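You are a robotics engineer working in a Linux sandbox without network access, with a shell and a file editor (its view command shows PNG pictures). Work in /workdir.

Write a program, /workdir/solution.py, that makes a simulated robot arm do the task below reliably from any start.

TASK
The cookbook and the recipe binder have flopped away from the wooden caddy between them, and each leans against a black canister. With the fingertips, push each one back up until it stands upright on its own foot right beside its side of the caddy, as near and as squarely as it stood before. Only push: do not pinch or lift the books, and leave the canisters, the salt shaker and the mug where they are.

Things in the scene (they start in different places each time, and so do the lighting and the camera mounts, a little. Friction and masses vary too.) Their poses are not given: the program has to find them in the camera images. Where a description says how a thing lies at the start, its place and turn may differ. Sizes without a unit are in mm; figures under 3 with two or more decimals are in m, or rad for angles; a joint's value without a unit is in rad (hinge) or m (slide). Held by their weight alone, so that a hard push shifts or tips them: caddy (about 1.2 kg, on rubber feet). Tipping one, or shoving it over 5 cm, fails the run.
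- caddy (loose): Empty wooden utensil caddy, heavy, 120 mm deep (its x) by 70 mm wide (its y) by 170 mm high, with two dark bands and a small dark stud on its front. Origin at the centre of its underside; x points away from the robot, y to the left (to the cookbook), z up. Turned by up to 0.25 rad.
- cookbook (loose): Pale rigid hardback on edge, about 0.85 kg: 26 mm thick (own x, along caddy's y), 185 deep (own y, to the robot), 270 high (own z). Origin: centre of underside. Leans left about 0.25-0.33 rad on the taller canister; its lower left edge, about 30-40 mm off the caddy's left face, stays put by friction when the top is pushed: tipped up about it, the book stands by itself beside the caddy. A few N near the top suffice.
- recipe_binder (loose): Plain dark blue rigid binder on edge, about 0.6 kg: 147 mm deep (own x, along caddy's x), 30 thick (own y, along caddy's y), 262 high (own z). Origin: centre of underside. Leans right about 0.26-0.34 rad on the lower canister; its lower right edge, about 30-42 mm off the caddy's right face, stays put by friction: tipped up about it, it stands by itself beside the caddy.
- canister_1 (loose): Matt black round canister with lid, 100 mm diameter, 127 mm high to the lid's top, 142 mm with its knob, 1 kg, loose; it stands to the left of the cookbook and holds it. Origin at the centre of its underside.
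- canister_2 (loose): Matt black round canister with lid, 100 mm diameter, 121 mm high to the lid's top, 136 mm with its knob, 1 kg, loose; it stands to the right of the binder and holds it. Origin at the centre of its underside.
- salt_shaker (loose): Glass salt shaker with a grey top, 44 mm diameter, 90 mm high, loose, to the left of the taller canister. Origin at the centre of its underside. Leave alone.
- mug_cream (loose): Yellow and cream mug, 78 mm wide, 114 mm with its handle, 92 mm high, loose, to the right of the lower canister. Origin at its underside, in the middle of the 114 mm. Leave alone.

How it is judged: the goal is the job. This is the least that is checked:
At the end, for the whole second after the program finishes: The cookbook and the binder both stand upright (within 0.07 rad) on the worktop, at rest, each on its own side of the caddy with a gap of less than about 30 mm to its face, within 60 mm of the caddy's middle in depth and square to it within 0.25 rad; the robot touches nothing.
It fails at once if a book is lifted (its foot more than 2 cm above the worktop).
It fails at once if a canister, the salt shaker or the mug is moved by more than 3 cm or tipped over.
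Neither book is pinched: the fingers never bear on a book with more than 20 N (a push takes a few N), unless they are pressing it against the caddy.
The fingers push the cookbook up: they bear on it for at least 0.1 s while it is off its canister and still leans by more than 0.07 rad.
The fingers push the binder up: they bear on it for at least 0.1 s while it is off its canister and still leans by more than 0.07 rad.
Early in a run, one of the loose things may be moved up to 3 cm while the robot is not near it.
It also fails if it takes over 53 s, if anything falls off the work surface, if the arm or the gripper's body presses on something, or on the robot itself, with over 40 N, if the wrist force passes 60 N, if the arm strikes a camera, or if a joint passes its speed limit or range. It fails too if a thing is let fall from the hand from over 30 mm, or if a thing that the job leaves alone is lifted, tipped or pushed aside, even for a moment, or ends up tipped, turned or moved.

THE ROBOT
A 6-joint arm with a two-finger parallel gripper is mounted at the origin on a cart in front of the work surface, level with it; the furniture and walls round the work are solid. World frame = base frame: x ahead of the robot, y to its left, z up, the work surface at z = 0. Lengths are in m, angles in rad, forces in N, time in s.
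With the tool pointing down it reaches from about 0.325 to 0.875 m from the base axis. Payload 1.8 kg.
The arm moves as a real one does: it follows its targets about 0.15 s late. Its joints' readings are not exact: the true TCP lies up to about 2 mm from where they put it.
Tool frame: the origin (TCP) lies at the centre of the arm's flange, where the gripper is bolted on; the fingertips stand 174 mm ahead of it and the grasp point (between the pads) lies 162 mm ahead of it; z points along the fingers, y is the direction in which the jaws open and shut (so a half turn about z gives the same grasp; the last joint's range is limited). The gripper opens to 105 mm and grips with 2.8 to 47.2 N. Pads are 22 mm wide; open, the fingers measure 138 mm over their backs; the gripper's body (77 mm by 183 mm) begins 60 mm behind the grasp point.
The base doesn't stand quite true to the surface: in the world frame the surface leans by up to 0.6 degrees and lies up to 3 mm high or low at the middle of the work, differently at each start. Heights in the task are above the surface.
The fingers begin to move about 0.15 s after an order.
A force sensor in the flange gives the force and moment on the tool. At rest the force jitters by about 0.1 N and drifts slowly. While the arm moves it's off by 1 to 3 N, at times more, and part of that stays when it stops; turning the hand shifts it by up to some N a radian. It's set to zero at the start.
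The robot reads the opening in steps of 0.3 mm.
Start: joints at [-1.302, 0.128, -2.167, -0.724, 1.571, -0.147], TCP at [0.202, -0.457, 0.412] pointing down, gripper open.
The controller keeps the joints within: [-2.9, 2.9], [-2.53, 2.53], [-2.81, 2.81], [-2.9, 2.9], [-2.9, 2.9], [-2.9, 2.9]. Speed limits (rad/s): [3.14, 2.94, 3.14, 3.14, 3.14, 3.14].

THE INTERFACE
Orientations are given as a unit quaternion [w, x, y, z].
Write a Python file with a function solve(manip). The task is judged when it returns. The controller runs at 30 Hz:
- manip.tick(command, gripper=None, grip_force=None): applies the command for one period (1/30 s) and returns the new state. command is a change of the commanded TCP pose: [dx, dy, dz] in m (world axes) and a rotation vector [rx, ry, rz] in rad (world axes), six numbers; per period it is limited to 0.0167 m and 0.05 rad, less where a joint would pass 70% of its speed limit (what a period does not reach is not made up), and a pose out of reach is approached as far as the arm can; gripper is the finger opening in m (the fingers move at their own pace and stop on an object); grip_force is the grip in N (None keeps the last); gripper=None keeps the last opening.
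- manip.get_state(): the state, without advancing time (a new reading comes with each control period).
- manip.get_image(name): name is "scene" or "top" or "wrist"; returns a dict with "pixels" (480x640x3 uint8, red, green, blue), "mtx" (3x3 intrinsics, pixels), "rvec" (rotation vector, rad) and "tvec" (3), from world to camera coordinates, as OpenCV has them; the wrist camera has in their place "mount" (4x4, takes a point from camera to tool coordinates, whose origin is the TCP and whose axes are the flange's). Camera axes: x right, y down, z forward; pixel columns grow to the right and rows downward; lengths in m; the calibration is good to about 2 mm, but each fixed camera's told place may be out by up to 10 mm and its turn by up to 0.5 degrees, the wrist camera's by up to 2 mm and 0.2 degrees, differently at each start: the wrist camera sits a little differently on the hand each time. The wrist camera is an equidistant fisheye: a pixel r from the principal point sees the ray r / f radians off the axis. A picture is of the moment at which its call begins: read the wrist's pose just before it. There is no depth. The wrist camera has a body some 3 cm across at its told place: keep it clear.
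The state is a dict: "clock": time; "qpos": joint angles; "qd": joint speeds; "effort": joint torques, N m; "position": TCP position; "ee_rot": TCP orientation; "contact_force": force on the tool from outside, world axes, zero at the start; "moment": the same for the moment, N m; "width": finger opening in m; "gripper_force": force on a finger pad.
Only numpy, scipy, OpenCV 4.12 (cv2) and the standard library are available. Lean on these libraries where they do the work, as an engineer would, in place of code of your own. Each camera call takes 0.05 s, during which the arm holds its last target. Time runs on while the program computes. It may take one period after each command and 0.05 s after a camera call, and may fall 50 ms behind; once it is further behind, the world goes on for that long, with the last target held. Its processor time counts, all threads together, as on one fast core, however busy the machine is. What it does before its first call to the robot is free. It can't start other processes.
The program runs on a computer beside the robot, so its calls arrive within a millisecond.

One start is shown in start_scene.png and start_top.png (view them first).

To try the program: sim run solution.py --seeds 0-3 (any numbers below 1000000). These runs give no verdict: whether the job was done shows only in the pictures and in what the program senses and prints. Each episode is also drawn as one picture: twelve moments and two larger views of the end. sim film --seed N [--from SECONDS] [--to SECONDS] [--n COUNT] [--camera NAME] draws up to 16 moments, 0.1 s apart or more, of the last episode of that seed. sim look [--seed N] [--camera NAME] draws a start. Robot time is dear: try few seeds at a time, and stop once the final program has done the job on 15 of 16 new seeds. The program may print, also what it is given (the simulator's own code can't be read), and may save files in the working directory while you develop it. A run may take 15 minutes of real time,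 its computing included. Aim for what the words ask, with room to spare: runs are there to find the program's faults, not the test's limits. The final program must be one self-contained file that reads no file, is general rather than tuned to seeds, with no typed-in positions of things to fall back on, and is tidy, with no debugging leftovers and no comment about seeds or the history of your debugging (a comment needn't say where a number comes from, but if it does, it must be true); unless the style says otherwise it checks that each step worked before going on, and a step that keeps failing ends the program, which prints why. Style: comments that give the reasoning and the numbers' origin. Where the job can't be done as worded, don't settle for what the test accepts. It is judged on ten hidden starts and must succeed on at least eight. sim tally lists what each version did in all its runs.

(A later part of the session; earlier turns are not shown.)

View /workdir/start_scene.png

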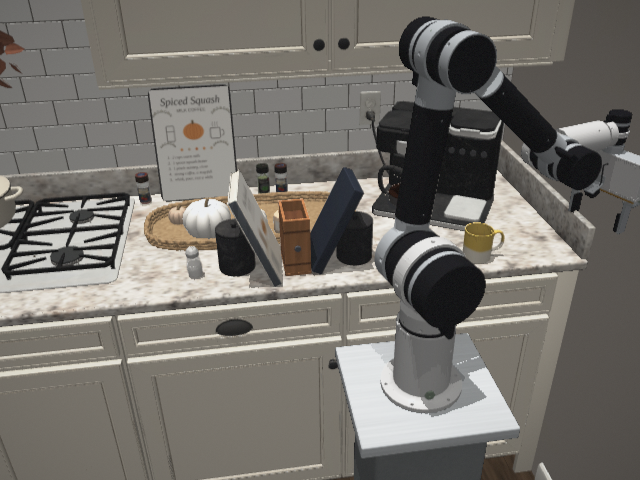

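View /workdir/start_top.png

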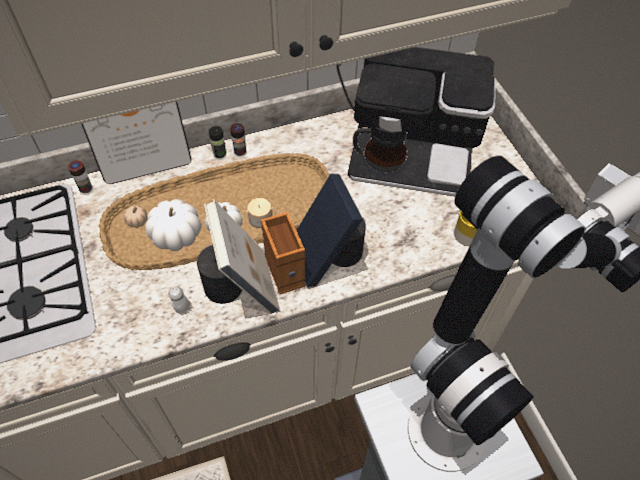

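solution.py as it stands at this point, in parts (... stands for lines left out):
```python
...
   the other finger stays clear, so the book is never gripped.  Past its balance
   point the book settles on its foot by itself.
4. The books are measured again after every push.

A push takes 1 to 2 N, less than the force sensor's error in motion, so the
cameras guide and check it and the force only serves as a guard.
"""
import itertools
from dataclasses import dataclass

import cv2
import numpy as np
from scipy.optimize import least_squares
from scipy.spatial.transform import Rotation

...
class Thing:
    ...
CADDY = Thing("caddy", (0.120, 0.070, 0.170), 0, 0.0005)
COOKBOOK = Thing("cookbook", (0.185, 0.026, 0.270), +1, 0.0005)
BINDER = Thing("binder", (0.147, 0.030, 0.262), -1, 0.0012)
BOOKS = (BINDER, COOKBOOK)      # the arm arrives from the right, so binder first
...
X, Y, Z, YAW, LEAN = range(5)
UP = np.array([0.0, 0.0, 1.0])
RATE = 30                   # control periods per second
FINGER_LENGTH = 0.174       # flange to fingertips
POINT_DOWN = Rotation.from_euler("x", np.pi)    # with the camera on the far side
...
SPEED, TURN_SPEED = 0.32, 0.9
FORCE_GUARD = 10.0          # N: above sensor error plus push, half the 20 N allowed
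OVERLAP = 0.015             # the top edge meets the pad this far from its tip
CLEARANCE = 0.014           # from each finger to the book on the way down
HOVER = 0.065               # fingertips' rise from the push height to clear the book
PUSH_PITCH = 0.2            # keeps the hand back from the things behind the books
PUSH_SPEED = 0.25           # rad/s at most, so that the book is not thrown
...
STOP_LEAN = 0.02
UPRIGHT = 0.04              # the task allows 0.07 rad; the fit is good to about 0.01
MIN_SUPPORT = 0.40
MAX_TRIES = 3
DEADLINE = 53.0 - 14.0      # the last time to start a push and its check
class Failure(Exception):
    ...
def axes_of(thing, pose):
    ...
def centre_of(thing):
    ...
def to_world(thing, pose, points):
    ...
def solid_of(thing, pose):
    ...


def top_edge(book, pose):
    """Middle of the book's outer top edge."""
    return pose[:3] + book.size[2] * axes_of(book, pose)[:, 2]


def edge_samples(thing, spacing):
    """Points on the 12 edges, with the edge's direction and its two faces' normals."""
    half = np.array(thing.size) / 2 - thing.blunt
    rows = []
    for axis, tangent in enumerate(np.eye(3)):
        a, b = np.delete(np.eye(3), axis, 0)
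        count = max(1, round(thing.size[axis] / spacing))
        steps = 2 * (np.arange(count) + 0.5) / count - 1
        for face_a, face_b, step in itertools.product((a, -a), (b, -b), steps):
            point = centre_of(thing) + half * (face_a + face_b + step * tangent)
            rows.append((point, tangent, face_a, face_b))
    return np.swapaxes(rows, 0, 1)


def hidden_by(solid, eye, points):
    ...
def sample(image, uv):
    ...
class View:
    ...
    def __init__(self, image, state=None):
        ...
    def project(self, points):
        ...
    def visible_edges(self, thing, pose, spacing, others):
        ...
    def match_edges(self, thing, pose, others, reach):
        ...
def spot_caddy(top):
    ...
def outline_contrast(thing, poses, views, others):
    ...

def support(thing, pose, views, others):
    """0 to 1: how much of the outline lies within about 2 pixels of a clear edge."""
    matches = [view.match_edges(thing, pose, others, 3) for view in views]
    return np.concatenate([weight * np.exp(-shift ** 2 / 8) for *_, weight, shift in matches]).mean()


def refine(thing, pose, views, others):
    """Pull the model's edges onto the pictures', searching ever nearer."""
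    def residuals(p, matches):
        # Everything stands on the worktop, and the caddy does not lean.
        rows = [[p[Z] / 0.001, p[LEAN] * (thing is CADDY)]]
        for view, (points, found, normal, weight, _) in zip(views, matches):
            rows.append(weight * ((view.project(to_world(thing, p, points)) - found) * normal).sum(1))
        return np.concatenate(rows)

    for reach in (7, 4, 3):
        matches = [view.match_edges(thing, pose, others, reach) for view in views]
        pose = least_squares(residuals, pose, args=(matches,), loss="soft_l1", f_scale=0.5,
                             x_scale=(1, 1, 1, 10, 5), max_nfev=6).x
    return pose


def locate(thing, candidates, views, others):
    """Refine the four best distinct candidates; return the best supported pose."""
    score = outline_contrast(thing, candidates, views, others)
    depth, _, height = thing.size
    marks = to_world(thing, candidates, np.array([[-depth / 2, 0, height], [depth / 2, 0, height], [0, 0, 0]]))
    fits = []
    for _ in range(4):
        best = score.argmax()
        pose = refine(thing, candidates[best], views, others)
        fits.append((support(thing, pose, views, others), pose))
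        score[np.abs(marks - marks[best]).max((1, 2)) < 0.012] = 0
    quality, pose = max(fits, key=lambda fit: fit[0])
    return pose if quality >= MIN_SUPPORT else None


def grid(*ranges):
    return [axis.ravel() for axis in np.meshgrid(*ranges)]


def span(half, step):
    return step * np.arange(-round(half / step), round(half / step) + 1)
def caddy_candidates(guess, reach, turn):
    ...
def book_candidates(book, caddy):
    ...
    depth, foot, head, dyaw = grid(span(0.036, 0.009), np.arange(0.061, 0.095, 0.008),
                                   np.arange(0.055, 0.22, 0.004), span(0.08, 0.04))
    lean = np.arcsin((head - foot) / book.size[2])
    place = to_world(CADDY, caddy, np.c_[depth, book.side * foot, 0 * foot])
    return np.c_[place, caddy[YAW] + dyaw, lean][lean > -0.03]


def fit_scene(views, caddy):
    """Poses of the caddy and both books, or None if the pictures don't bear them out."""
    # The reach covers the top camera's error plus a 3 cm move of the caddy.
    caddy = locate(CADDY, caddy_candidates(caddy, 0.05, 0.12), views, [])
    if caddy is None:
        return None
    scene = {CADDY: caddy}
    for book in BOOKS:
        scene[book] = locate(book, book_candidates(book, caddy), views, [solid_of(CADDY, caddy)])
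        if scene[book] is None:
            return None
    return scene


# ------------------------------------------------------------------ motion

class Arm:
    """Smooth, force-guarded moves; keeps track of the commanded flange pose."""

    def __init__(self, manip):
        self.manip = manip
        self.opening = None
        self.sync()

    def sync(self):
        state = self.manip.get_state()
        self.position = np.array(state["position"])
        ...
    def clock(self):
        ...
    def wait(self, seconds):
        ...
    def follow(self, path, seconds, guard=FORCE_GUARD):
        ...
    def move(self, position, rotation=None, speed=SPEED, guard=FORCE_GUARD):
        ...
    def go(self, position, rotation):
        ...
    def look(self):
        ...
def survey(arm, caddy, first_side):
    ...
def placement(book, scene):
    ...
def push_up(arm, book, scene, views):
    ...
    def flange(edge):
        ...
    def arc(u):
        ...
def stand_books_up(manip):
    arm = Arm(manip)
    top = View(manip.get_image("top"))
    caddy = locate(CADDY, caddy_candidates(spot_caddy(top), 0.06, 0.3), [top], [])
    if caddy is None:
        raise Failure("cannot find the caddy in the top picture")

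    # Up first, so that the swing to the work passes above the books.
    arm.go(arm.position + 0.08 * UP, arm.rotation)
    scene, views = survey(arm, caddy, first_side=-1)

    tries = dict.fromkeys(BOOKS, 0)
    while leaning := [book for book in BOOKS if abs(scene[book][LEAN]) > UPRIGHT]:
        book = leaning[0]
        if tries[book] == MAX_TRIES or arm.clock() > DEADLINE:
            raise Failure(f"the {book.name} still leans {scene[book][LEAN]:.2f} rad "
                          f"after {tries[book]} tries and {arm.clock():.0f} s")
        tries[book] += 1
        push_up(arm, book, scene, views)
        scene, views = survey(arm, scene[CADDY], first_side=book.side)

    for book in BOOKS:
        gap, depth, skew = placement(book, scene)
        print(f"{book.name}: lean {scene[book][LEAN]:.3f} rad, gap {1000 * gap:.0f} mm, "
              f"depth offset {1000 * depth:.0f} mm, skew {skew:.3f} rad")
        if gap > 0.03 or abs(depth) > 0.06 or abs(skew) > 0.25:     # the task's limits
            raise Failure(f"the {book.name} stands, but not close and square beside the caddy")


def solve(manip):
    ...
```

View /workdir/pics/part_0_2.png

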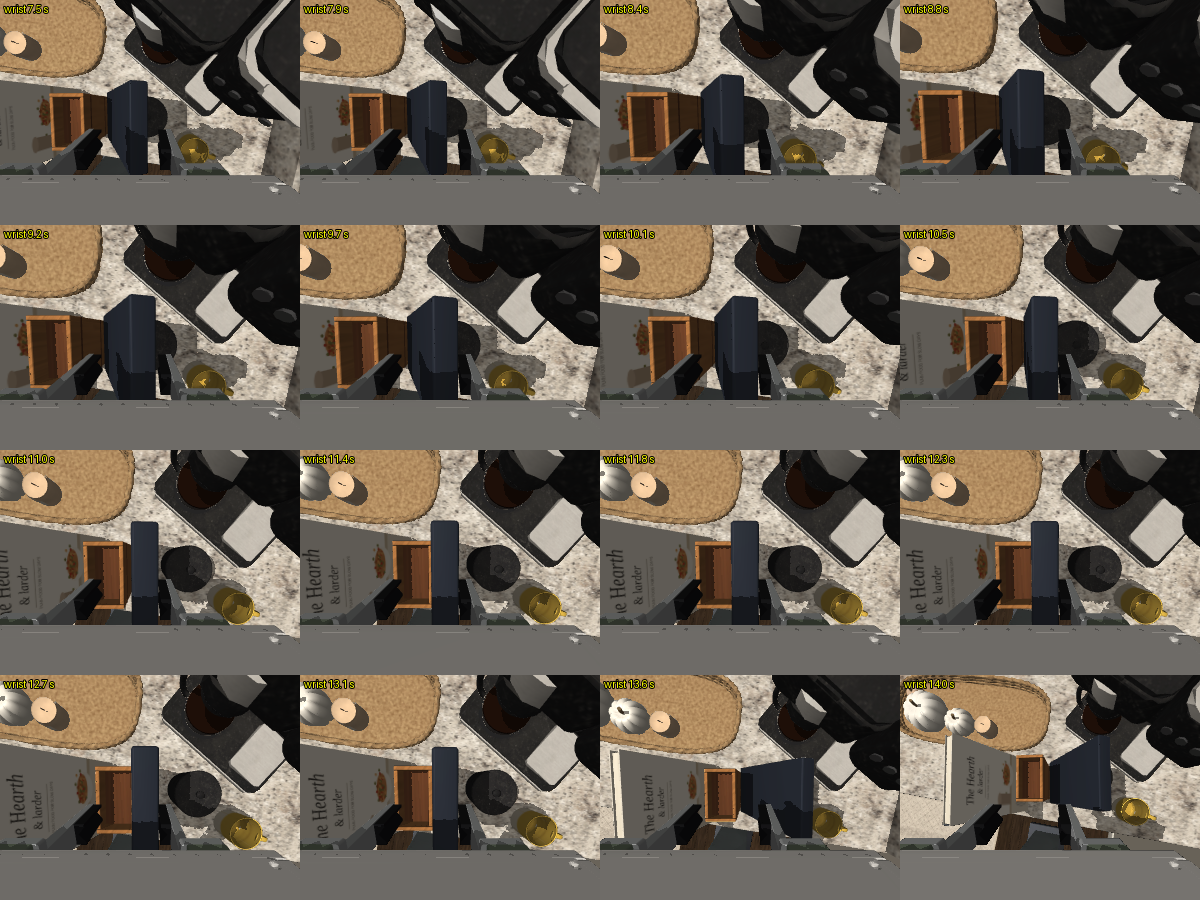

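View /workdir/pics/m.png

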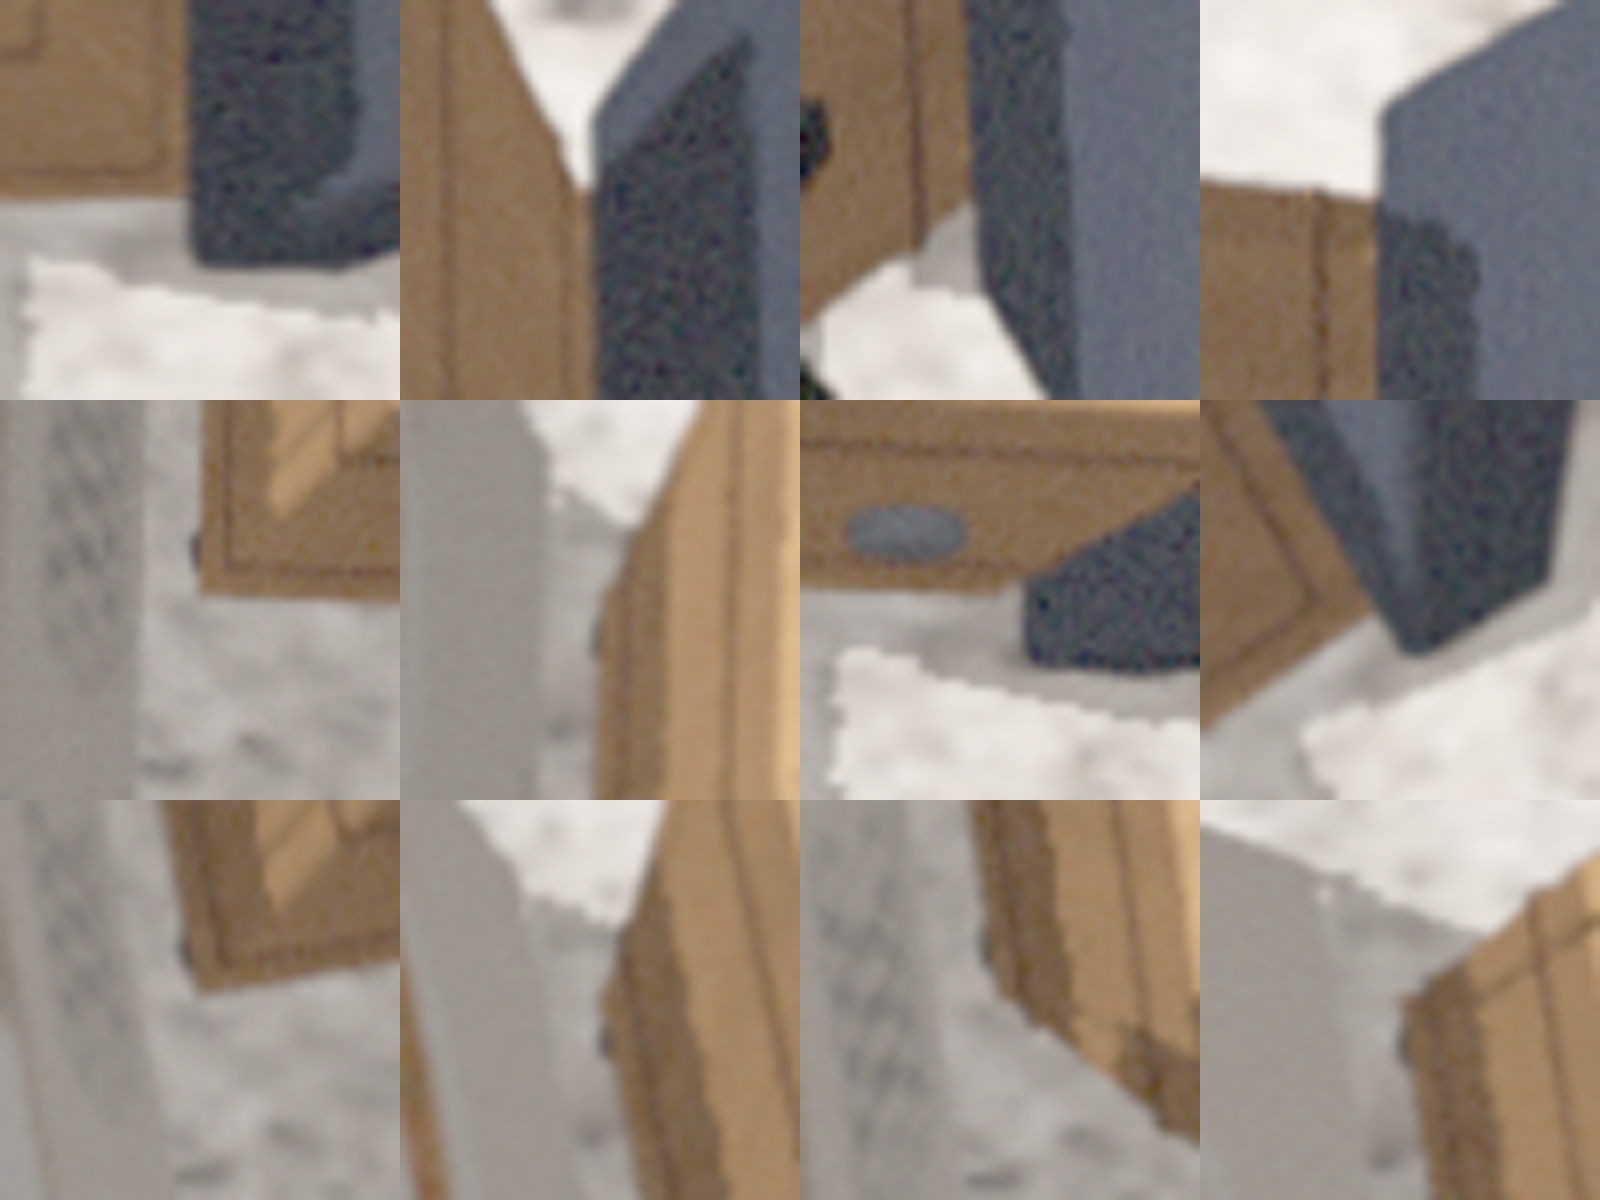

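```bash
cd /workdir; cat > exp1.py <<'E'

def push_up(arm, book, scene, views):
    pose, others = scene[book], [solid_of(CADDY, scene[CADDY])]
    thickness = book.size[1]
    outward = book.side * np.array([-np.sin(pose[YAW]), np.cos(pose[YAW]), 0.0])
    rotation = Rotation.from_euler("ZY", [pose[YAW], -PUSH_PITCH]) * POINT_DOWN
    opening = thickness / np.cos(pose[LEAN]) + OVERLAP * abs(np.tan(pose[LEAN])) + 2 * CLEARANCE
    def flange(edge):
        return edge - OVERLAP * UP - outward * opening / 2 - rotation.apply([0, 0, FINGER_LENGTH])
    arm.opening = opening
    arm.go(flange(top_edge(book, pose)) + CLEARANCE * outward + HOVER * UP, rotation)
    close = arm.look()
    pose = refine(book, pose, views + [close], others)
    def arc(u):
        tipped = pose.copy()
        tipped[LEAN] += u * (STOP_LEAN - pose[LEAN])
        gap = placement(book, {**scene, book: pose})[0] + thickness * (1 - np.cos(tipped[LEAN]))
        return flange(top_edge(book, tipped)) + max(0.0, -gap) * outward, rotation
    arm.move(arc(0)[0] + CLEARANCE * outward, rotation, speed=0.12); arm.move(arc(0)[0], speed=0.04)
    arm.follow(arc, np.pi / 2 * max(abs(pose[LEAN] - STOP_LEAN), 0.1) / PUSH_SPEED)
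    arm.wait(.6); p0=arm.position.copy()
    def rep(tag):
        s=arm.manip.get_state(); v=arm.look(); c=refine(CADDY,scene[CADDY],[v],[])
        print(tag,round(s['clock'],1),'pad %.2f'%s['gripper_force'],np.round(s['contact_force'],1),'caddy rim shift',np.round((c-scene[CADDY])[:2]*1e3,1))
        return s['gripper_force']
    if rep(book.name+' end')>0.05:
        for k in range(1,10):
            arm.move(p0-0.002*k*outward); arm.wait(.2)
            if rep('in %d'%(2*k))>4: break
        arm.move(p0,speed=.03); arm.wait(.6); rep('back')
    arm.move(arm.position + CLEARANCE / 2 * outward)
    arm.move(arm.position + HOVER * UP, speed=0.18)
MAX_TRIES=1
E
cat solution.py exp1.py devtail.py > dev.py; sim run dev.py --seeds 1
```

```text
seed 1: ran (45.76 s, 1.21 s of it while the program computed)
  peaks (forces smoothed over 0.04 s; joint_speed as a share of its limit): {'wrist_N': 9.65, 'joint_speed': 0.33}
  printed:
    t=6.3 caddy [5.275e-01 2.662e-01 2.000e-04 2.233e-01] bind lean 0.402 gap -1.0 dep 1.8 skew -0.022 | cook lean 0.331 gap 11.5 dep -3.7 skew -0.016
    binder end 12.9 pad 0.27 [1.1 7.2 2. ] caddy rim shift [1.8 0.2]
    in 2 13.6 pad 0.20 [1.1 7.4 1.3] caddy rim shift [1.8 0.2]
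    in 4 14.2 pad 1.16 [1.  5.4 1.9] caddy rim shift [1.7 0.5]
    in 6 14.9 pad 2.42 [1.6 2.9 4.4] caddy rim shift [1.6 1.5]
    in 8 15.5 pad 2.99 [1.  1.7 6.8] caddy rim shift [1.4 2.7]
    in 10 16.2 pad 3.04 [0.5 1.3 6.8] caddy rim shift [1.8 1.1]
    in 12 16.8 pad 1.10 [1.6 5.8 3.7] caddy rim shift [ 2.3 -1.8]
    in 14 17.5 pad 1.10 [3.2 5.8 3.4] caddy rim shift [ 2.1 -0.5]
    in 16 18.1 pad 0.91 [0.7 5.7 0.8] caddy rim shift [1.8 0.9]
    in 18 18.8 pad 0.82 [ 1.2  5.4 -0.5] caddy rim shift [1.4 2.5]
    back 20.4 pad 0.00 [0.8 7.7 1.1] caddy rim shift [1.8 0.3]
    t=24.8 caddy [5.273e-01 2.665e-01 3.000e-04 2.021e-01] bind lean -0.002 gap 2.6 dep 4.3 skew 0.022 | cook lean 0.370 gap 1.5 dep -6.2 skew -0.002
    cookbook end 30.5 pad 0.13 [0.6 8.5 1.1] caddy rim shift [ 2.2 -0.1]
    in 2 31.1 pad 0.13 [1.  8.6 1. ] caddy rim shift [ 2.1 -0. ]
    in 4 31.8 pad 0.13 [0.7 8.5 1.4] caddy rim shift [2.  0.1]
    in 6 32.5 pad 0.11 [0.7 8.2 1.5] caddy rim shift [2.  0.1]
    in 8 33.1 pad 0.09 [0.6 8.3 1.2] caddy rim shift [1.9 0.1]
    in 10 33.8 pad 0.09 [0.6 8.2 1.3] caddy rim shift [2. 0.]
    in 12 34.4 pad 1.05 [1.  9.9 3.1] caddy rim shift [ 2.2 -0.5]
    in 14 35.0 pad 1.07 [-0.   9.7  3.2] caddy rim shift [ 2.5 -2. ]
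    in 16 35.7 pad 1.14 [ 0.8 10.5 -0. ] caddy rim shift [ 2.8 -3.3]
    in 18 36.4 pad 1.07 [ 0.5 10.5 -0.7] caddy rim shift [1.7 2.1]
    back 38.0 pad 0.16 [1.  7.9 1.6] caddy rim shift [ 2.2 -0.1]
    fit failed
    fit failed
    Stopped: cannot make out the caddy and both books in the wrist pictures.
    saved r_1
seed 1 drawn, picture: /workdir/pics/film_4_1.png
1 run
```

View /workdir/pics/film_4_1.png

```bash
cd /workdir; cat > showr.py <<'E'
import pickle,sys,numpy as np,cv2
d=pickle.load(open(f'data/r_{sys.argv[1]}.pkl','rb'))
ids=[int(a) for a in sys.argv[2:]]
print([(i,v[0][0],round(v[1]['clock'],1)) for i,v in enumerate(d['views'])])
ims=[d['views'][i][2]['pixels'][...,::-1] for i in ids]
while len(ims)%3: ims.append(ims[0]*0)
cv2.imwrite('pics/m.png',np.vstack([np.hstack(ims[i:i+3]) for i in range(0,len(ims),3)]))
E
python3 showr.py 1 1 2 3 4 8 13 15 16 17; python3 - <<'E'
import pickle,numpy as np
np.set_printoptions(precision=3,suppress=True,linewidth=150)
d=pickle.load(open('data/r_1.pkl','rb'))
for s in d['log'][::3]:
    if 9.2<s['clock']<13 or 27.3<s['clock']<30.5: print(round(s['clock'],2),s['position'],s['contact_force'],round(s['gripper_force'],2))
E
```

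View /workdir/pics/m.png

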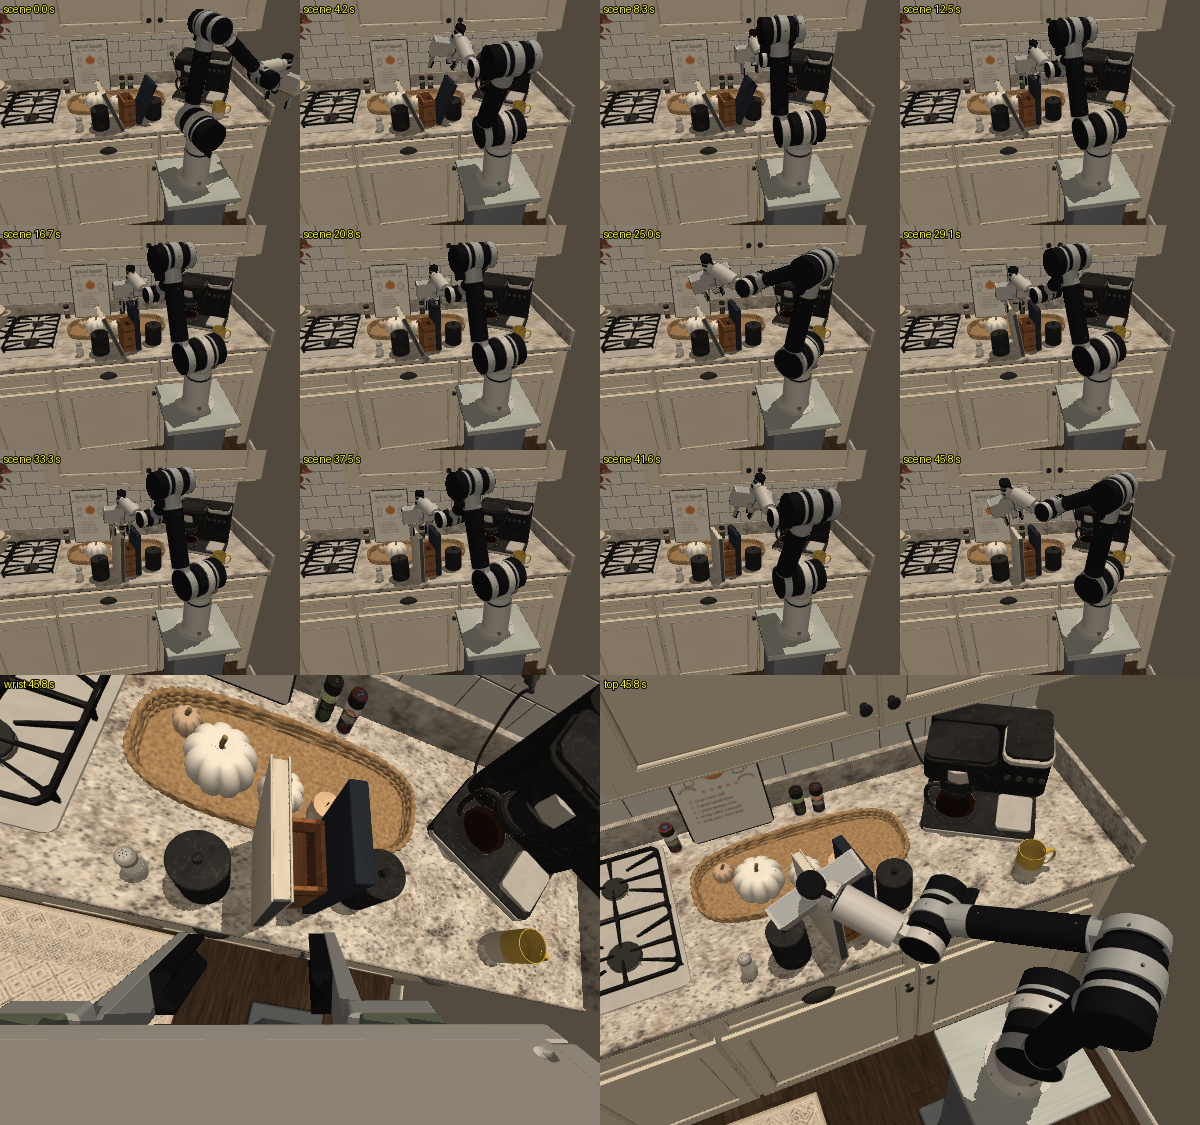

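```text
[(0, 't', 0.0), (1, 'w', 4.2), (2, 'w', 5.7), (3, 'w', 8.4), (4, 'w', 12.9), (5, 'w', 13.6), (6, 'w', 14.2), (7, 'w', 14.9), (8, 'w', 15.5), (9, 'w', 16.2), (10, 'w', 16.8), (11, 'w', 17.5), (12, 'w', 18.1), (13, 'w', 18.8), (14, 'w', 20.4), (15, 'w', 22.8), (16, 'w', 24.3), (17, 'w', 26.1), (18, 'w', 30.5), (19, 'w', 31.1), (20, 'w', 31.8), (21, 'w', 32.5), (22, 'w', 33.1), (23, 'w', 33.8), (24, 'w', 34.4), (25, 'w', 35.0), (26, 'w', 35.7), (27, 'w', 36.4), (28, 'w', 38.0), (29, 'w', 40.4), (30, 'w', 41.9), (31, 'w', 42.8), (32, 'w', 44.2), (33, 't', 44.4), (34, 's', 44.4)]
9.21 [0.528 0.116 0.409] [1.114 7.9   2.13 ] 0.0
9.31 [0.528 0.116 0.401] [1.197 8.25  1.021] 0.0
9.41 [0.527 0.116 0.397] [0.919 8.17  1.056] 0.0
9.51 [0.527 0.116 0.396] [0.973 7.735 1.502] 0.0
9.61 [0.527 0.116 0.396] [0.965 7.959 1.642] 0.0
9.71 [0.526 0.117 0.397] [1.348 7.607 1.743] 0.0
9.81 [0.525 0.122 0.397] [1.243 6.995 1.858] 0.0
9.91 [0.524 0.126 0.397] [0.789 7.577 1.032] 0.0
10.01 [0.524 0.128 0.397] [1.4   6.025 1.915] 0.75
10.11 [0.524 0.129 0.397] [1.519 4.942 4.245] 1.23
10.21 [0.523 0.13  0.397] [1.995 5.143 3.703] 1.12
10.31 [0.523 0.132 0.397] [2.33  4.914 3.268] 1.13
10.41 [0.522 0.135 0.396] [2.346 5.409 3.57 ] 1.02
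10.51 [0.521 0.138 0.395] [3.29  5.644 2.61 ] 0.91
10.61 [0.52  0.142 0.397] [ 2.292  6.819 -0.238] 0.39
10.71 [0.519 0.147 0.4  ] [1.11  6.518 0.782] 0.34
10.81 [0.519 0.152 0.403] [0.619 7.162 0.308] 0.32
10.91 [0.518 0.157 0.406] [1.488 7.127 0.801] 0.32
11.01 [0.517 0.162 0.408] [0.815 6.746 0.48 ] 0.26
11.11 [0.516 0.168 0.409] [0.935 7.062 0.96 ] 0.22
11.21 [0.514 0.174 0.411] [0.984 6.923 1.284] 0.18
11.31 [0.513 0.18  0.412] [0.873 7.779 1.051] 0.14
11.41 [0.512 0.186 0.414] [1.479 7.316 0.136] 0.1
11.51 [0.511 0.192 0.415] [1.363 6.757 0.599] 0.08
11.61 [0.51  0.198 0.415] [0.654 6.71  0.657] 0.41
11.71 [0.509 0.203 0.416] [1.138 6.135 1.055] 0.41
11.81 [0.507 0.208 0.417] [0.933 6.814 1.4  ] 0.39
11.91 [0.506 0.212 0.418] [0.935 6.988 2.019] 0.35
12.01 [0.505 0.216 0.419] [1.704 6.19  1.218] 0.29
12.11 [0.505 0.219 0.419] [1.078 6.887 0.392] 0.23
12.21 [0.504 0.221 0.42 ] [0.906 7.287 1.253] 0.22
12.31 [0.504 0.223 0.42 ] [1.143 7.127 1.869] 0.26
12.41 [0.504 0.223 0.419] [0.843 6.88  2.194] 0.26
12.51 [0.504 0.224 0.418] [0.985 7.123 2.36 ] 0.27
12.61 [0.504 0.224 0.418] [1.07  7.282 2.293] 0.27
12.71 [0.504 0.224 0.417] [1.182 6.917 2.842] 0.27
12.81 [0.504 0.224 0.417] [1.034 7.359 2.32 ] 0.27
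12.91 [0.504 0.224 0.417] [1.068 7.21  2.035] 0.27
27.4 [0.461 0.394 0.406] [1.107 8.525 1.522] 0.0
27.5 [0.462 0.391 0.404] [0.731 7.887 1.342] 0.0
27.6 [0.462 0.387 0.404] [1.332 8.145 1.094] 0.0
27.7 [0.463 0.385 0.406] [1.225 7.815 1.286] 0.0
27.8 [0.463 0.384 0.408] [0.819 8.019 0.993] 0.0
27.9 [0.463 0.383 0.408] [1.1   8.448 0.622] 0.15
28.0 [0.463 0.382 0.409] [1.051 8.768 0.597] 0.35
28.1 [0.463 0.38  0.41 ] [1.366 9.107 0.712] 0.33
28.2 [0.464 0.376 0.411] [0.786 9.213 0.338] 0.32
28.3 [0.465 0.372 0.413] [0.995 8.528 0.319] 0.3
28.4 [0.466 0.368 0.415] [0.914 8.316 0.413] 0.28
28.5 [0.467 0.363 0.417] [1.745 8.788 1.556] 0.27
28.6 [0.468 0.357 0.418] [1.558 8.356 1.732] 0.32
28.7 [0.469 0.351 0.42 ] [1.086 8.416 0.959] 0.26
28.8 [0.47  0.345 0.421] [1.428 9.086 1.718] 0.2
28.9 [0.471 0.339 0.422] [1.335 8.533 1.369] 0.14
29.0 [0.473 0.333 0.423] [1.71  8.787 1.75 ] 0.09
29.1 [0.474 0.326 0.424] [1.225 8.443 0.601] 0.05
29.2 [0.475 0.32  0.425] [0.761 8.212 1.189] 0.01
29.3 [0.476 0.315 0.425] [0.528 8.043 0.967] 0.0
29.4 [0.477 0.309 0.426] [0.823 8.754 0.981] 0.0
29.5 [0.478 0.305 0.426] [0.944 8.485 0.951] 0.0
29.6 [0.479 0.301 0.426] [1.693 8.167 1.308] 0.0
29.7 [0.48  0.297 0.426] [1.331 8.248 0.845] 0.0
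29.8 [0.48  0.295 0.427] [0.615 7.799 0.862] 0.0
29.9 [0.481 0.293 0.427] [1.042 8.012 0.975] 0.0
30.0 [0.481 0.292 0.427] [1.108 8.362 0.807] 0.1
30.1 [0.481 0.292 0.427] [0.446 8.354 1.051] 0.14
30.2 [0.481 0.292 0.427] [0.564 8.29  0.764] 0.13
30.3 [0.481 0.292 0.427] [0.782 8.376 1.059] 0.13
30.4 [0.481 0.292 0.427] [0.822 8.581 0.775] 0.13
```

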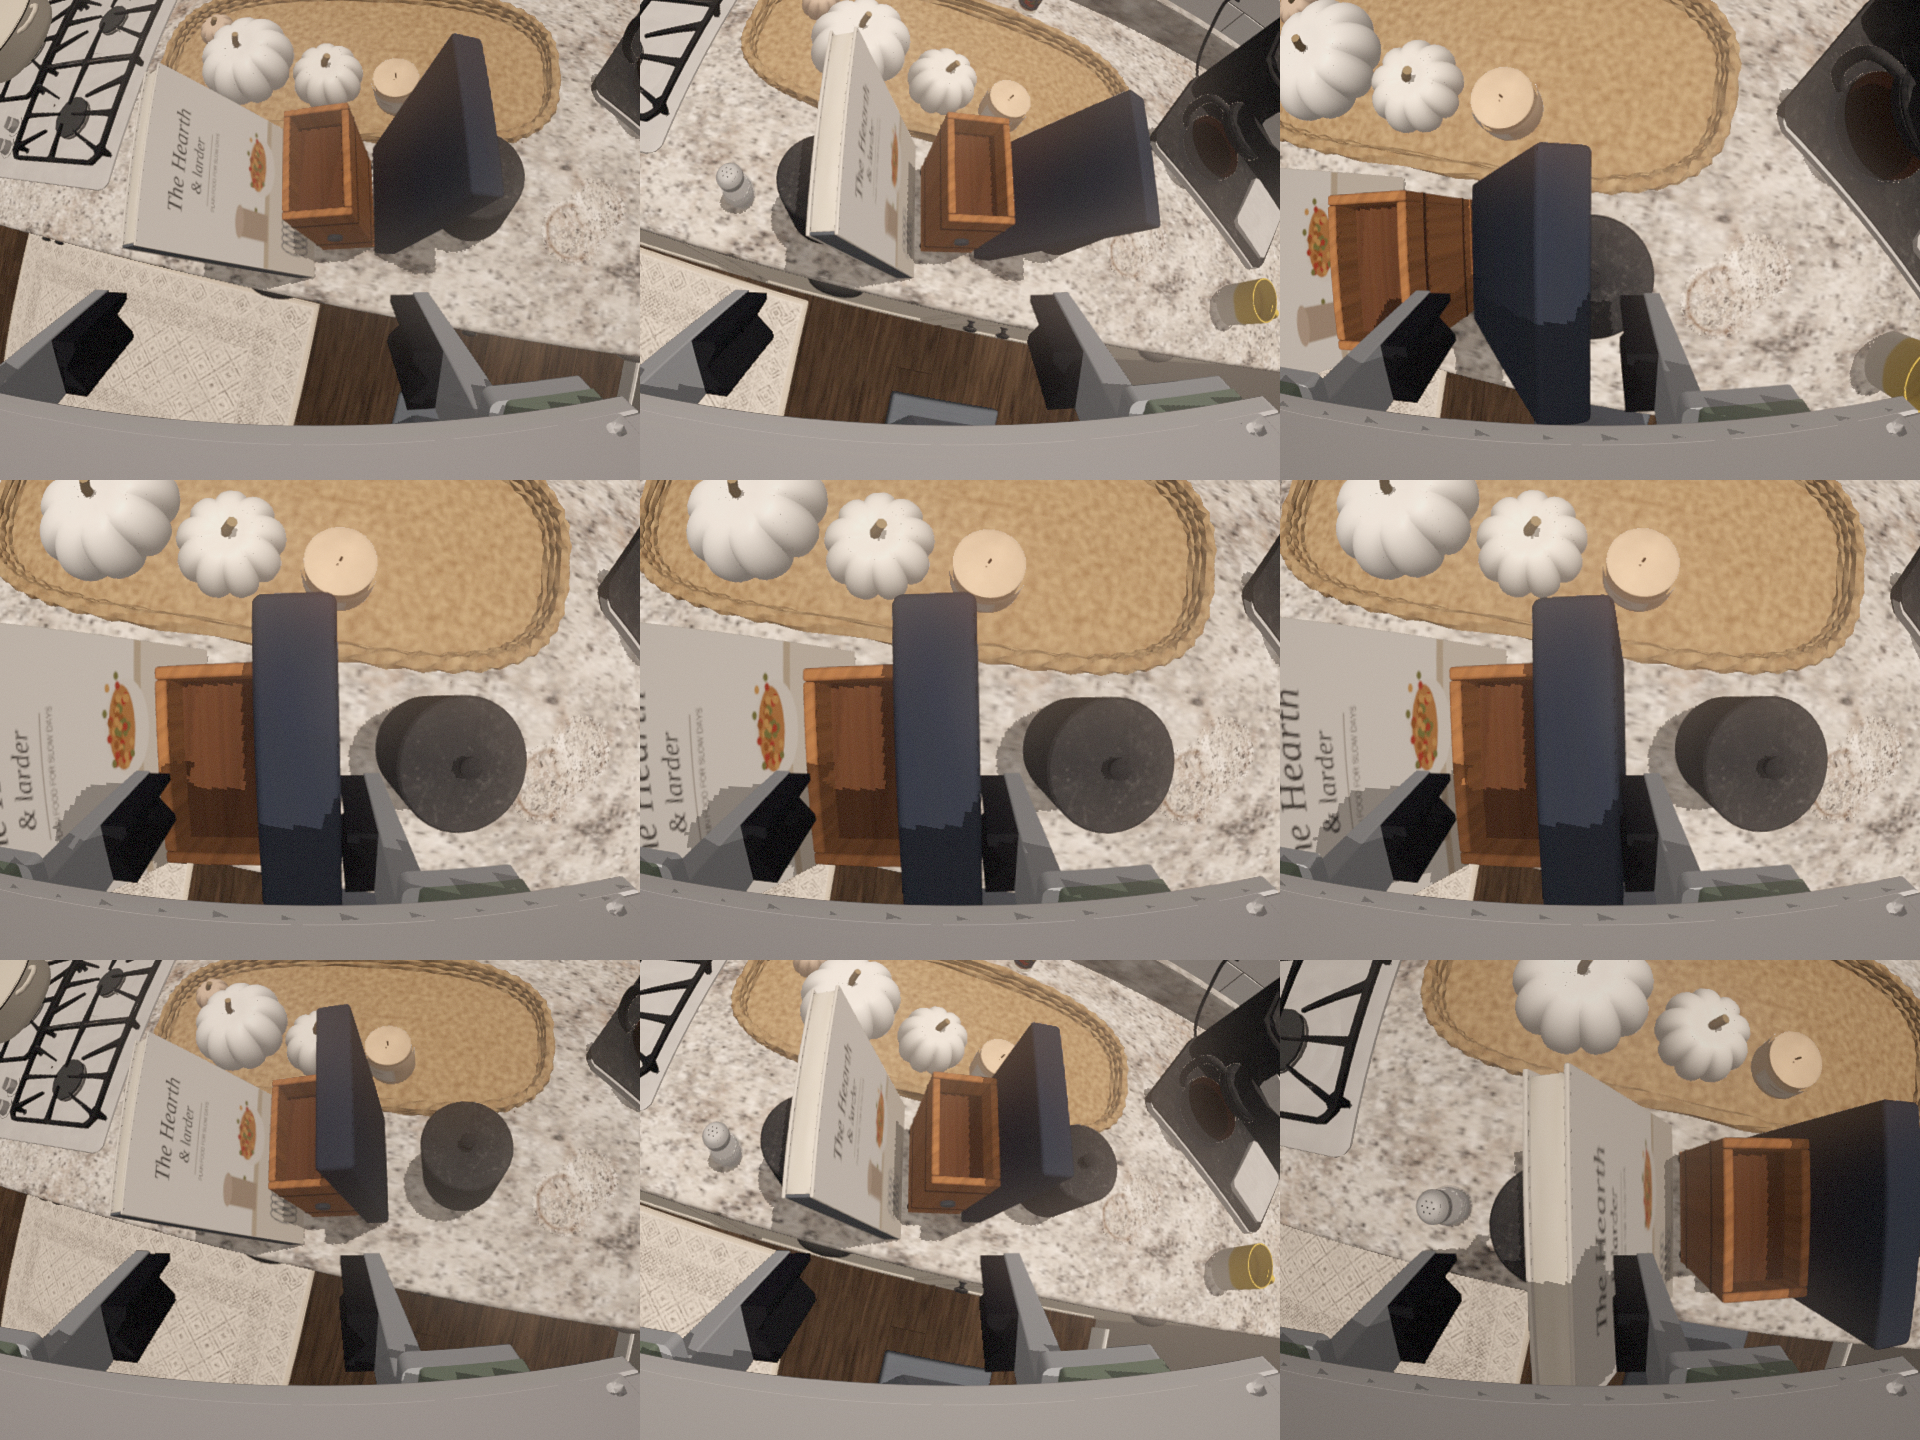

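```bash
cd /workdir; cat > t6.py <<'E'
import pickle,numpy as np,cv2
from solution import *
np.set_printoptions(precision=4,suppress=True,linewidth=150)
d=pickle.load(open('data/r_1.pkl','rb'))
V={i:View(v[2],v[1]) for i,v in enumerate(d['views'])}
s0,s1=d['scenes'][:2];c=s1['caddy'];o=[solid_of(CADDY,c)]
for ids in ((1,2),(15,16),(15,16,17),(17,)):
    vs=[V[i] for i in ids]
    for s in (s0,s1):
        p=refine(COOKBOOK,s['cookbook'],vs,o);print(ids,p,support(COOKBOOK,p,vs,o),placement(COOKBOOK,{CADDY:c,COOKBOOK:p})[0])
vs=[V[i] for i in (29,30)]
for b in BOOKS:
    p=locate(b,book_candidates(b,c),vs,o);print(b.name,p,support(b,p,vs,o),placement(b,{CADDY:c,b:p}))
out=[]
for i,(x,y) in ((15,(90,40)),(16,(110,10)),(17,(200,80))):
  for s in (s0,s1):
    v=V[i];im=cv2.resize(v.pixels[y:y+270,x:x+220,::-1],None,fx=3,fy=3,interpolation=cv2.INTER_CUBIC)
    for u in v.visible_edges(COOKBOOK,s['cookbook'],.008,o)[1]: cv2.circle(im,tuple(np.round((u-(x,y)+.5)*3-.5).astype(int).tolist()),1,(0,0,255),-1)
    out.append(im)
cv2.imwrite('pics/m.png',np.vstack([np.hstack(out[0::2]),np.hstack(out[1::2])]))
E
python3 t6.py
```

View /workdir/pics/m.png

```text
(1, 2) [ 0.5083  0.3323 -0.0009  0.2066  0.3466] 0.5999831603948147 0.007267710173095368
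(1, 2) [ 0.5083  0.3323 -0.001   0.2071  0.3472] 0.5990097028363268 0.007200533686800167
(15, 16) [ 0.5083  0.3324 -0.001   0.2066  0.3464] 0.5954878242846348 0.0073699511990773375
(15, 16) [ 0.5083  0.3312 -0.0009  0.2047  0.3513] 0.591598073107376 0.006136991692694799
(15, 16, 17) [ 0.5085  0.3323 -0.0009  0.2053  0.3479] 0.5660697296420172 0.007175079562116507
(15, 16, 17) [0.5089 0.3243 0.0009 0.1988 0.3793] 0.5195404931544185 -0.0007301211465303437
(17,) [ 0.5094  0.3404 -0.0003  0.2166  0.3163] 0.49200779854040977 0.014974408097035541
(17,) [0.5083 0.3253 0.0075 0.2099 0.3718] 0.4901629626016823 0.00038381334406055456
binder [ 0.5452  0.2012  0.      0.2236 -0.0016] 0.48975511416697043 (np.float64(0.002593483942231703), np.float64(0.004405214249586343), np.float64(0.02145271526993245))
cookbook [ 0.508   0.3326 -0.      0.2254  0.0002] 0.5934226813285173 (np.float64(0.0075664393366760285), np.float64(-0.005580960780967649), np.float64(0.023255702763794156))
```

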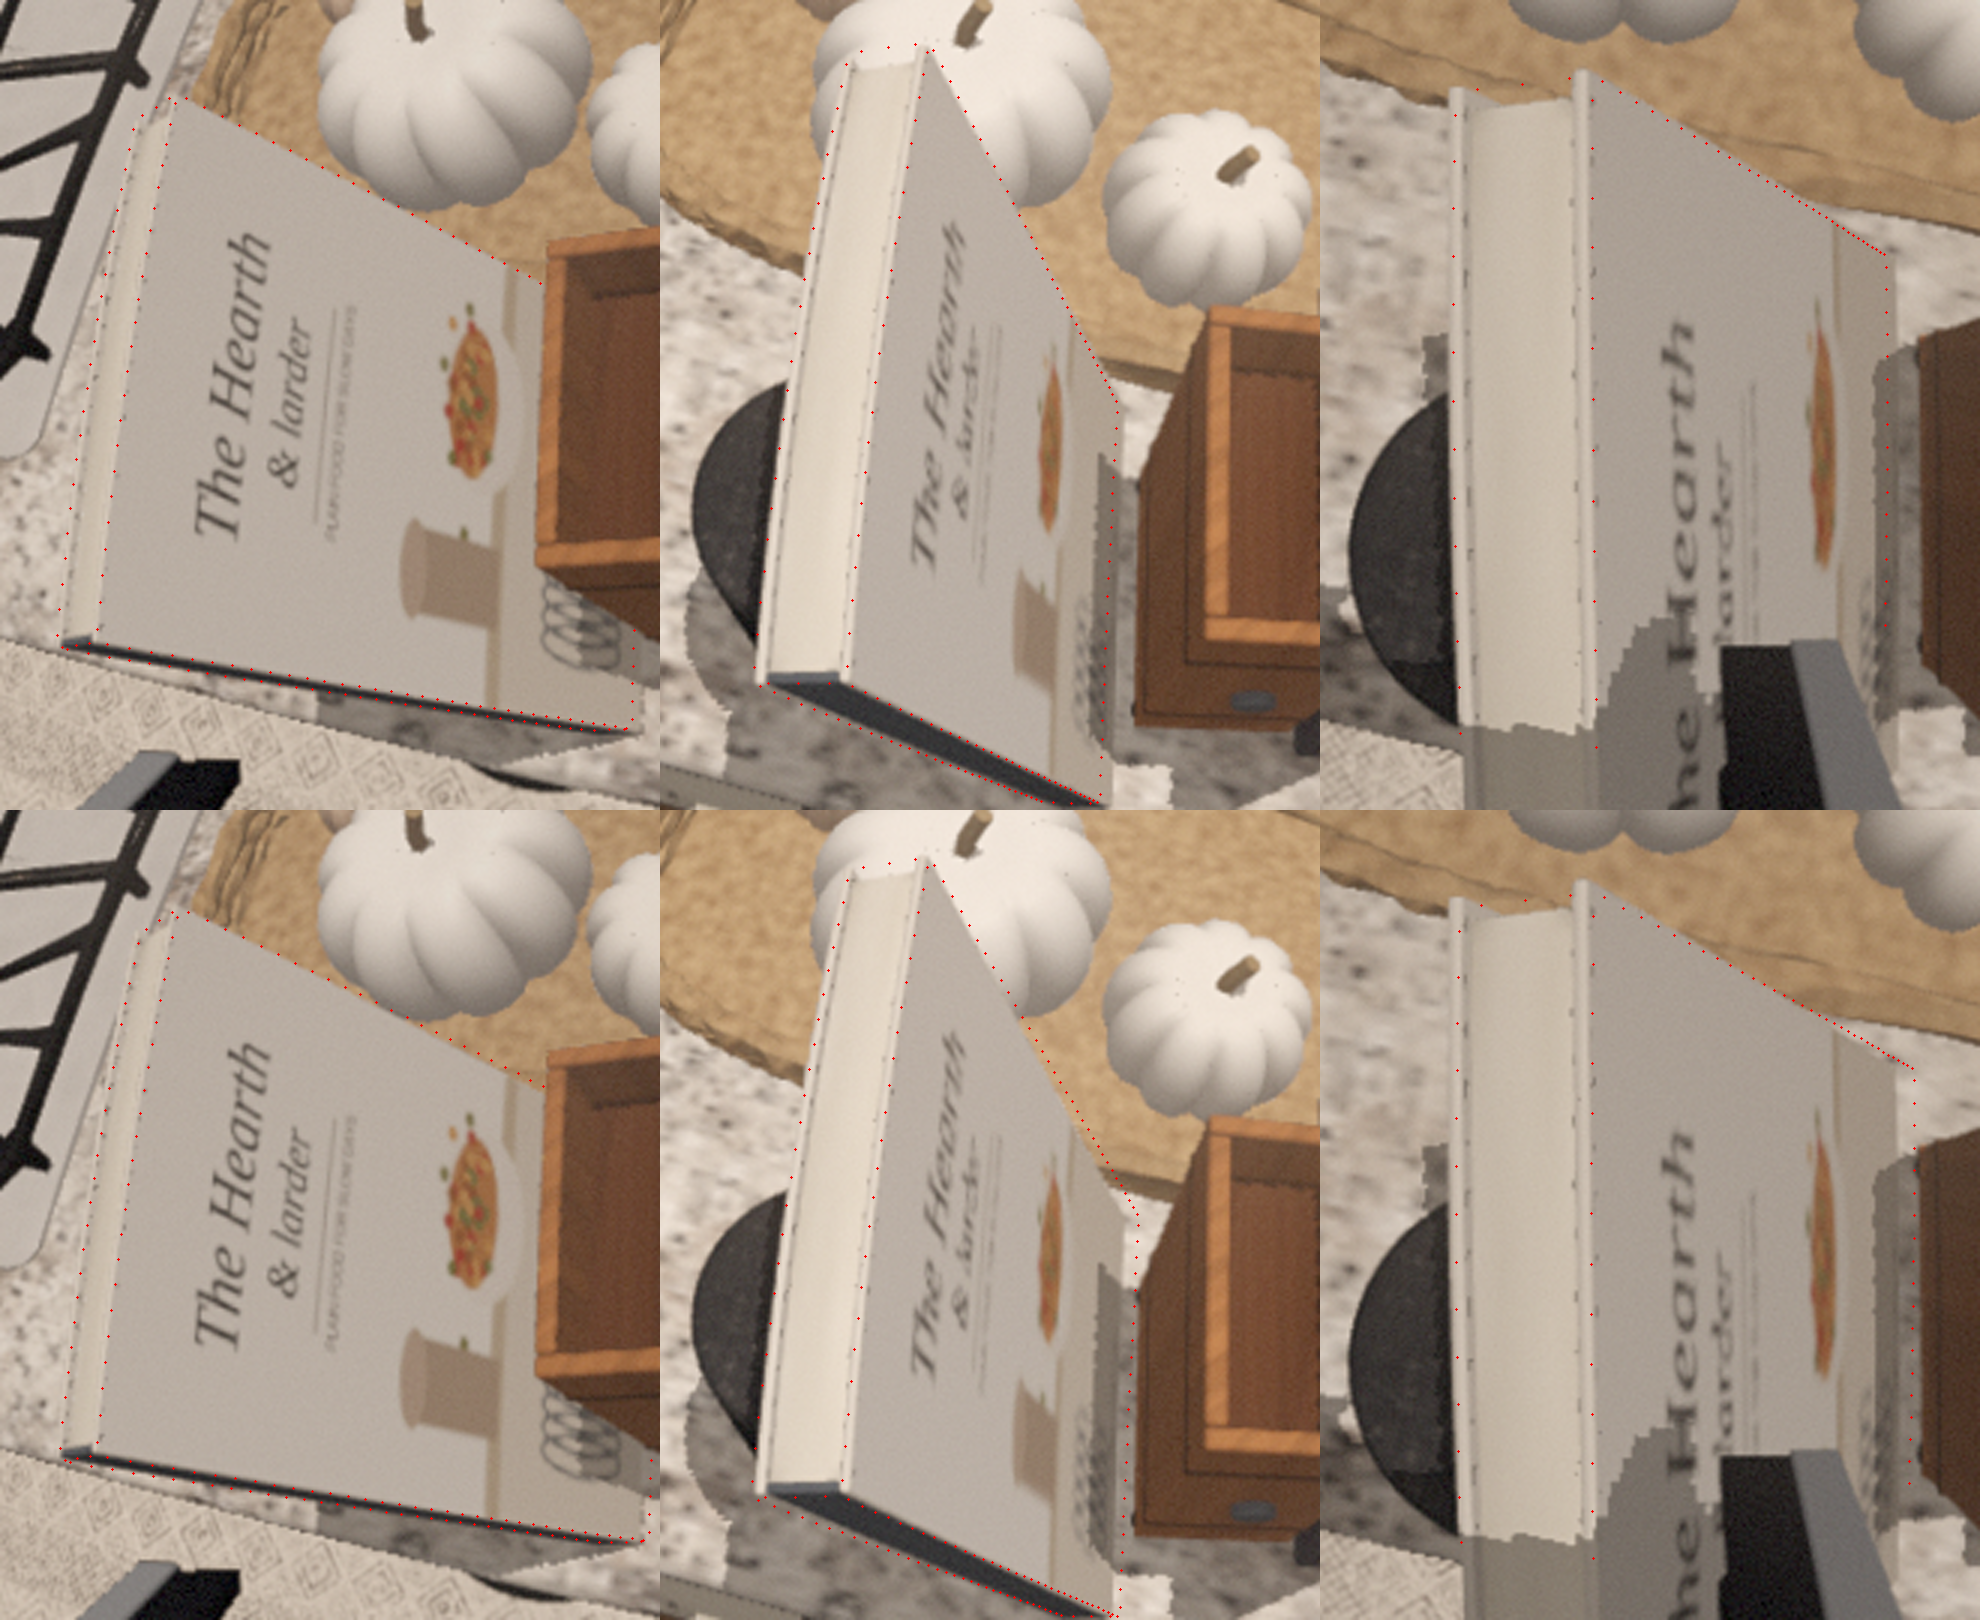

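```bash
cd /workdir; python3 - <<'E'
s=open('solution.py').read()
s=s.replace("import itertools\n","import functools\nimport itertools\n").replace("def edge_samples(","@functools.cache\ndef edge_samples(")
a=s.index("def refine(");b=s.index("def grid(")
s=s[:a]+'''def refine(thing, pose, views, others):
    """Pull the model's edges onto the pictures', searching ever nearer, until at rest."""
    def residuals(p, matches):
        # Everything stands on the worktop, and the caddy does not lean.
        rows = [[p[Z] / 0.001, p[LEAN] * (thing is CADDY)]]
        for view, (points, found, normal, weight, _) in zip(views, matches):
            rows.append(weight * ((view.project(to_world(thing, p, points)) - found) * normal).sum(1))
        return np.concatenate(rows)

    for reach in (7, 5) + 6 * (3,):
        matches = [view.match_edges(thing, pose, others, reach) for view in views]
        before = landmarks(thing, pose)
        pose = least_squares(residuals, pose, args=(matches,), loss="soft_l1", f_scale=0.7,
                             x_scale=(1, 1, 1, 10, 5), ftol=1e-3, max_nfev=8).x
        if reach == 3 and np.abs(landmarks(thing, pose) - before).max() < 0.0002:
            break
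    return pose


def locate(thing, candidates, views, others):
    """Refine the four best distinct candidates; return the best supported pose."""
    score = outline_contrast(thing, candidates, views, others)
    marks = landmarks(thing, candidates)
    fits = []
    for _ in range(4):
        best = score.argmax()
        fits.append(refine(thing, candidates[best], views, others))
        score[np.abs(marks - marks[best]).max((1, 2)) < 0.012] = 0
    return max(fits, key=lambda pose: support(thing, pose, views, others))


'''+s[b:]
s=s.replace('''@functools.cache
def edge_samples''','''def landmarks(thing, pose):
    """Both ends of the top and the origin: points by which to compare poses."""
    depth, _, height = thing.size
    return to_world(thing, pose, np.array([[-depth / 2, 0, height], [depth / 2, 0, height], [0, 0, 0]]))


def solids_besides(thing, scene):
    return [solid_of(other, pose) for other, pose in scene.items() if other is not thing]


@functools.cache
def edge_samples''')
a=s.index("def fit_scene(");b=s.index("# ------------------------------------------------------------------ motion")
s=s[:a]+'''def fit_scene(views, caddy):
    """Poses of the caddy and both books, or None if the pictures don't bear them out.

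    Upright books hide part of the caddy, so its last pose is tried first and
    refined once the books are known.  Failing that it is searched for, far
    enough to cover the top camera's error plus a 3 cm move.
    """
    for search in (False, True):
        if search:
            caddy = locate(CADDY, caddy_candidates(caddy, 0.05, 0.12), views, [])
        scene = {CADDY: caddy}
        for book in BOOKS:
            scene[book] = locate(book, book_candidates(book, caddy), views, [solid_of(CADDY, caddy)])
        for thing in scene:
            scene[thing] = refine(thing, scene[thing], views, solids_besides(thing, scene))
        if all(support(thing, pose, views, solids_besides(thing, scene)) >= MIN_SUPPORT
               for thing, pose in scene.items()):
            return scene
    return None


'''+s[b:]
s=s.replace('''    if caddy is None:
        raise Failure("cannot find''','''    if support(CADDY, caddy, [top], []) < MIN_SUPPORT:
        raise Failure("cannot find''')
open('solution.py','w').write(s)
E
cat > exp2.py <<'E'

def stand_books_up(manip):
    arm = Arm(manip)
    top = View(manip.get_image("top"))
    caddy = locate(CADDY, caddy_candidates(spot_caddy(top), 0.06, 0.3), [top], [])
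    arm.go(arm.position + 0.08 * UP, arm.rotation)
    scene, views = survey(arm, caddy, first_side=-1)
E
cat solution.py exp2.py devtail.py > dev.py; sim run dev.py --seeds 16-21 | grep -v peaks
```

```text
seed 16: ran (6.83 s, 0.45 s of it while the program computed)
  printed:
    t=5.4 caddy [ 0.5303 -0.0414  0.0036  0.1445] bind lean 0.420 gap -2.2 dep -15.5 skew 0.005 | cook lean 0.287 gap 8.4 dep -0.2 skew -0.028
    Both books stand upright beside the caddy.
    saved r_4
seed 17: ran (7.18 s, 0.43 s of it while the program computed)
  printed:
    t=5.8 caddy [ 0.5062  0.1764 -0.0091  0.0112] bind lean 0.431 gap -1.1 dep -4.7 skew 0.012 | cook lean 0.375 gap 1.5 dep 5.1 skew 0.103
    Both books stand upright beside the caddy.
    saved r_3
seed 18: ran (7.09 s, 0.44 s of it while the program computed)
  printed:
    t=5.7 caddy [0.5114 0.1577 0.0017 0.128 ] bind lean 0.435 gap -2.8 dep 5.5 skew 0.006 | cook lean 0.318 gap 8.5 dep 5.2 skew 0.004
    Both books stand upright beside the caddy.
    saved r_2
seed 19: ran (7.4 s, 1.05 s of it while the program computed)
  printed:
    t=6.0 caddy [ 5.145e-01  6.890e-02 -2.000e-04  1.140e-02] bind lean 0.415 gap -0.4 dep -0.7 skew -0.068 | cook lean 0.324 gap 7.4 dep 4.0 skew 0.015
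    Both books stand upright beside the caddy.
    saved r_5
seed 20: ran (6.98 s, 0.4 s of it while the program computed)
  printed:
    t=5.6 caddy [0.5116 0.1452 0.0014 0.014 ] bind lean 0.429 gap -2.1 dep 4.9 skew 0.002 | cook lean 0.355 gap 0.0 dep -2.6 skew 0.019
    Both books stand upright beside the caddy.
    saved r_6
seed 21: ran (7.92 s, 0.91 s of it while the program computed)
  printed:
    t=6.5 caddy [0.5071 0.2165 0.0023 0.0232] bind lean 0.309 gap 10.1 dep -6.8 skew 0.029 | cook lean 0.350 gap 5.0 dep -2.9 skew -0.020
    Both books stand upright beside the caddy.
    saved r_7
seed 16 drawn, picture: /workdir/pics/film_10_16.png
seed 17 drawn, picture: /workdir/pics/film_10_17.png
seed 18 drawn, picture: /workdir/pics/film_10_18.png
seed 19 drawn, picture: /workdir/pics/film_10_19.png
seed 20 drawn, picture: /workdir/pics/film_10_20.png
seed 21 drawn, picture: /workdir/pics/film_10_21.png
6 run
```

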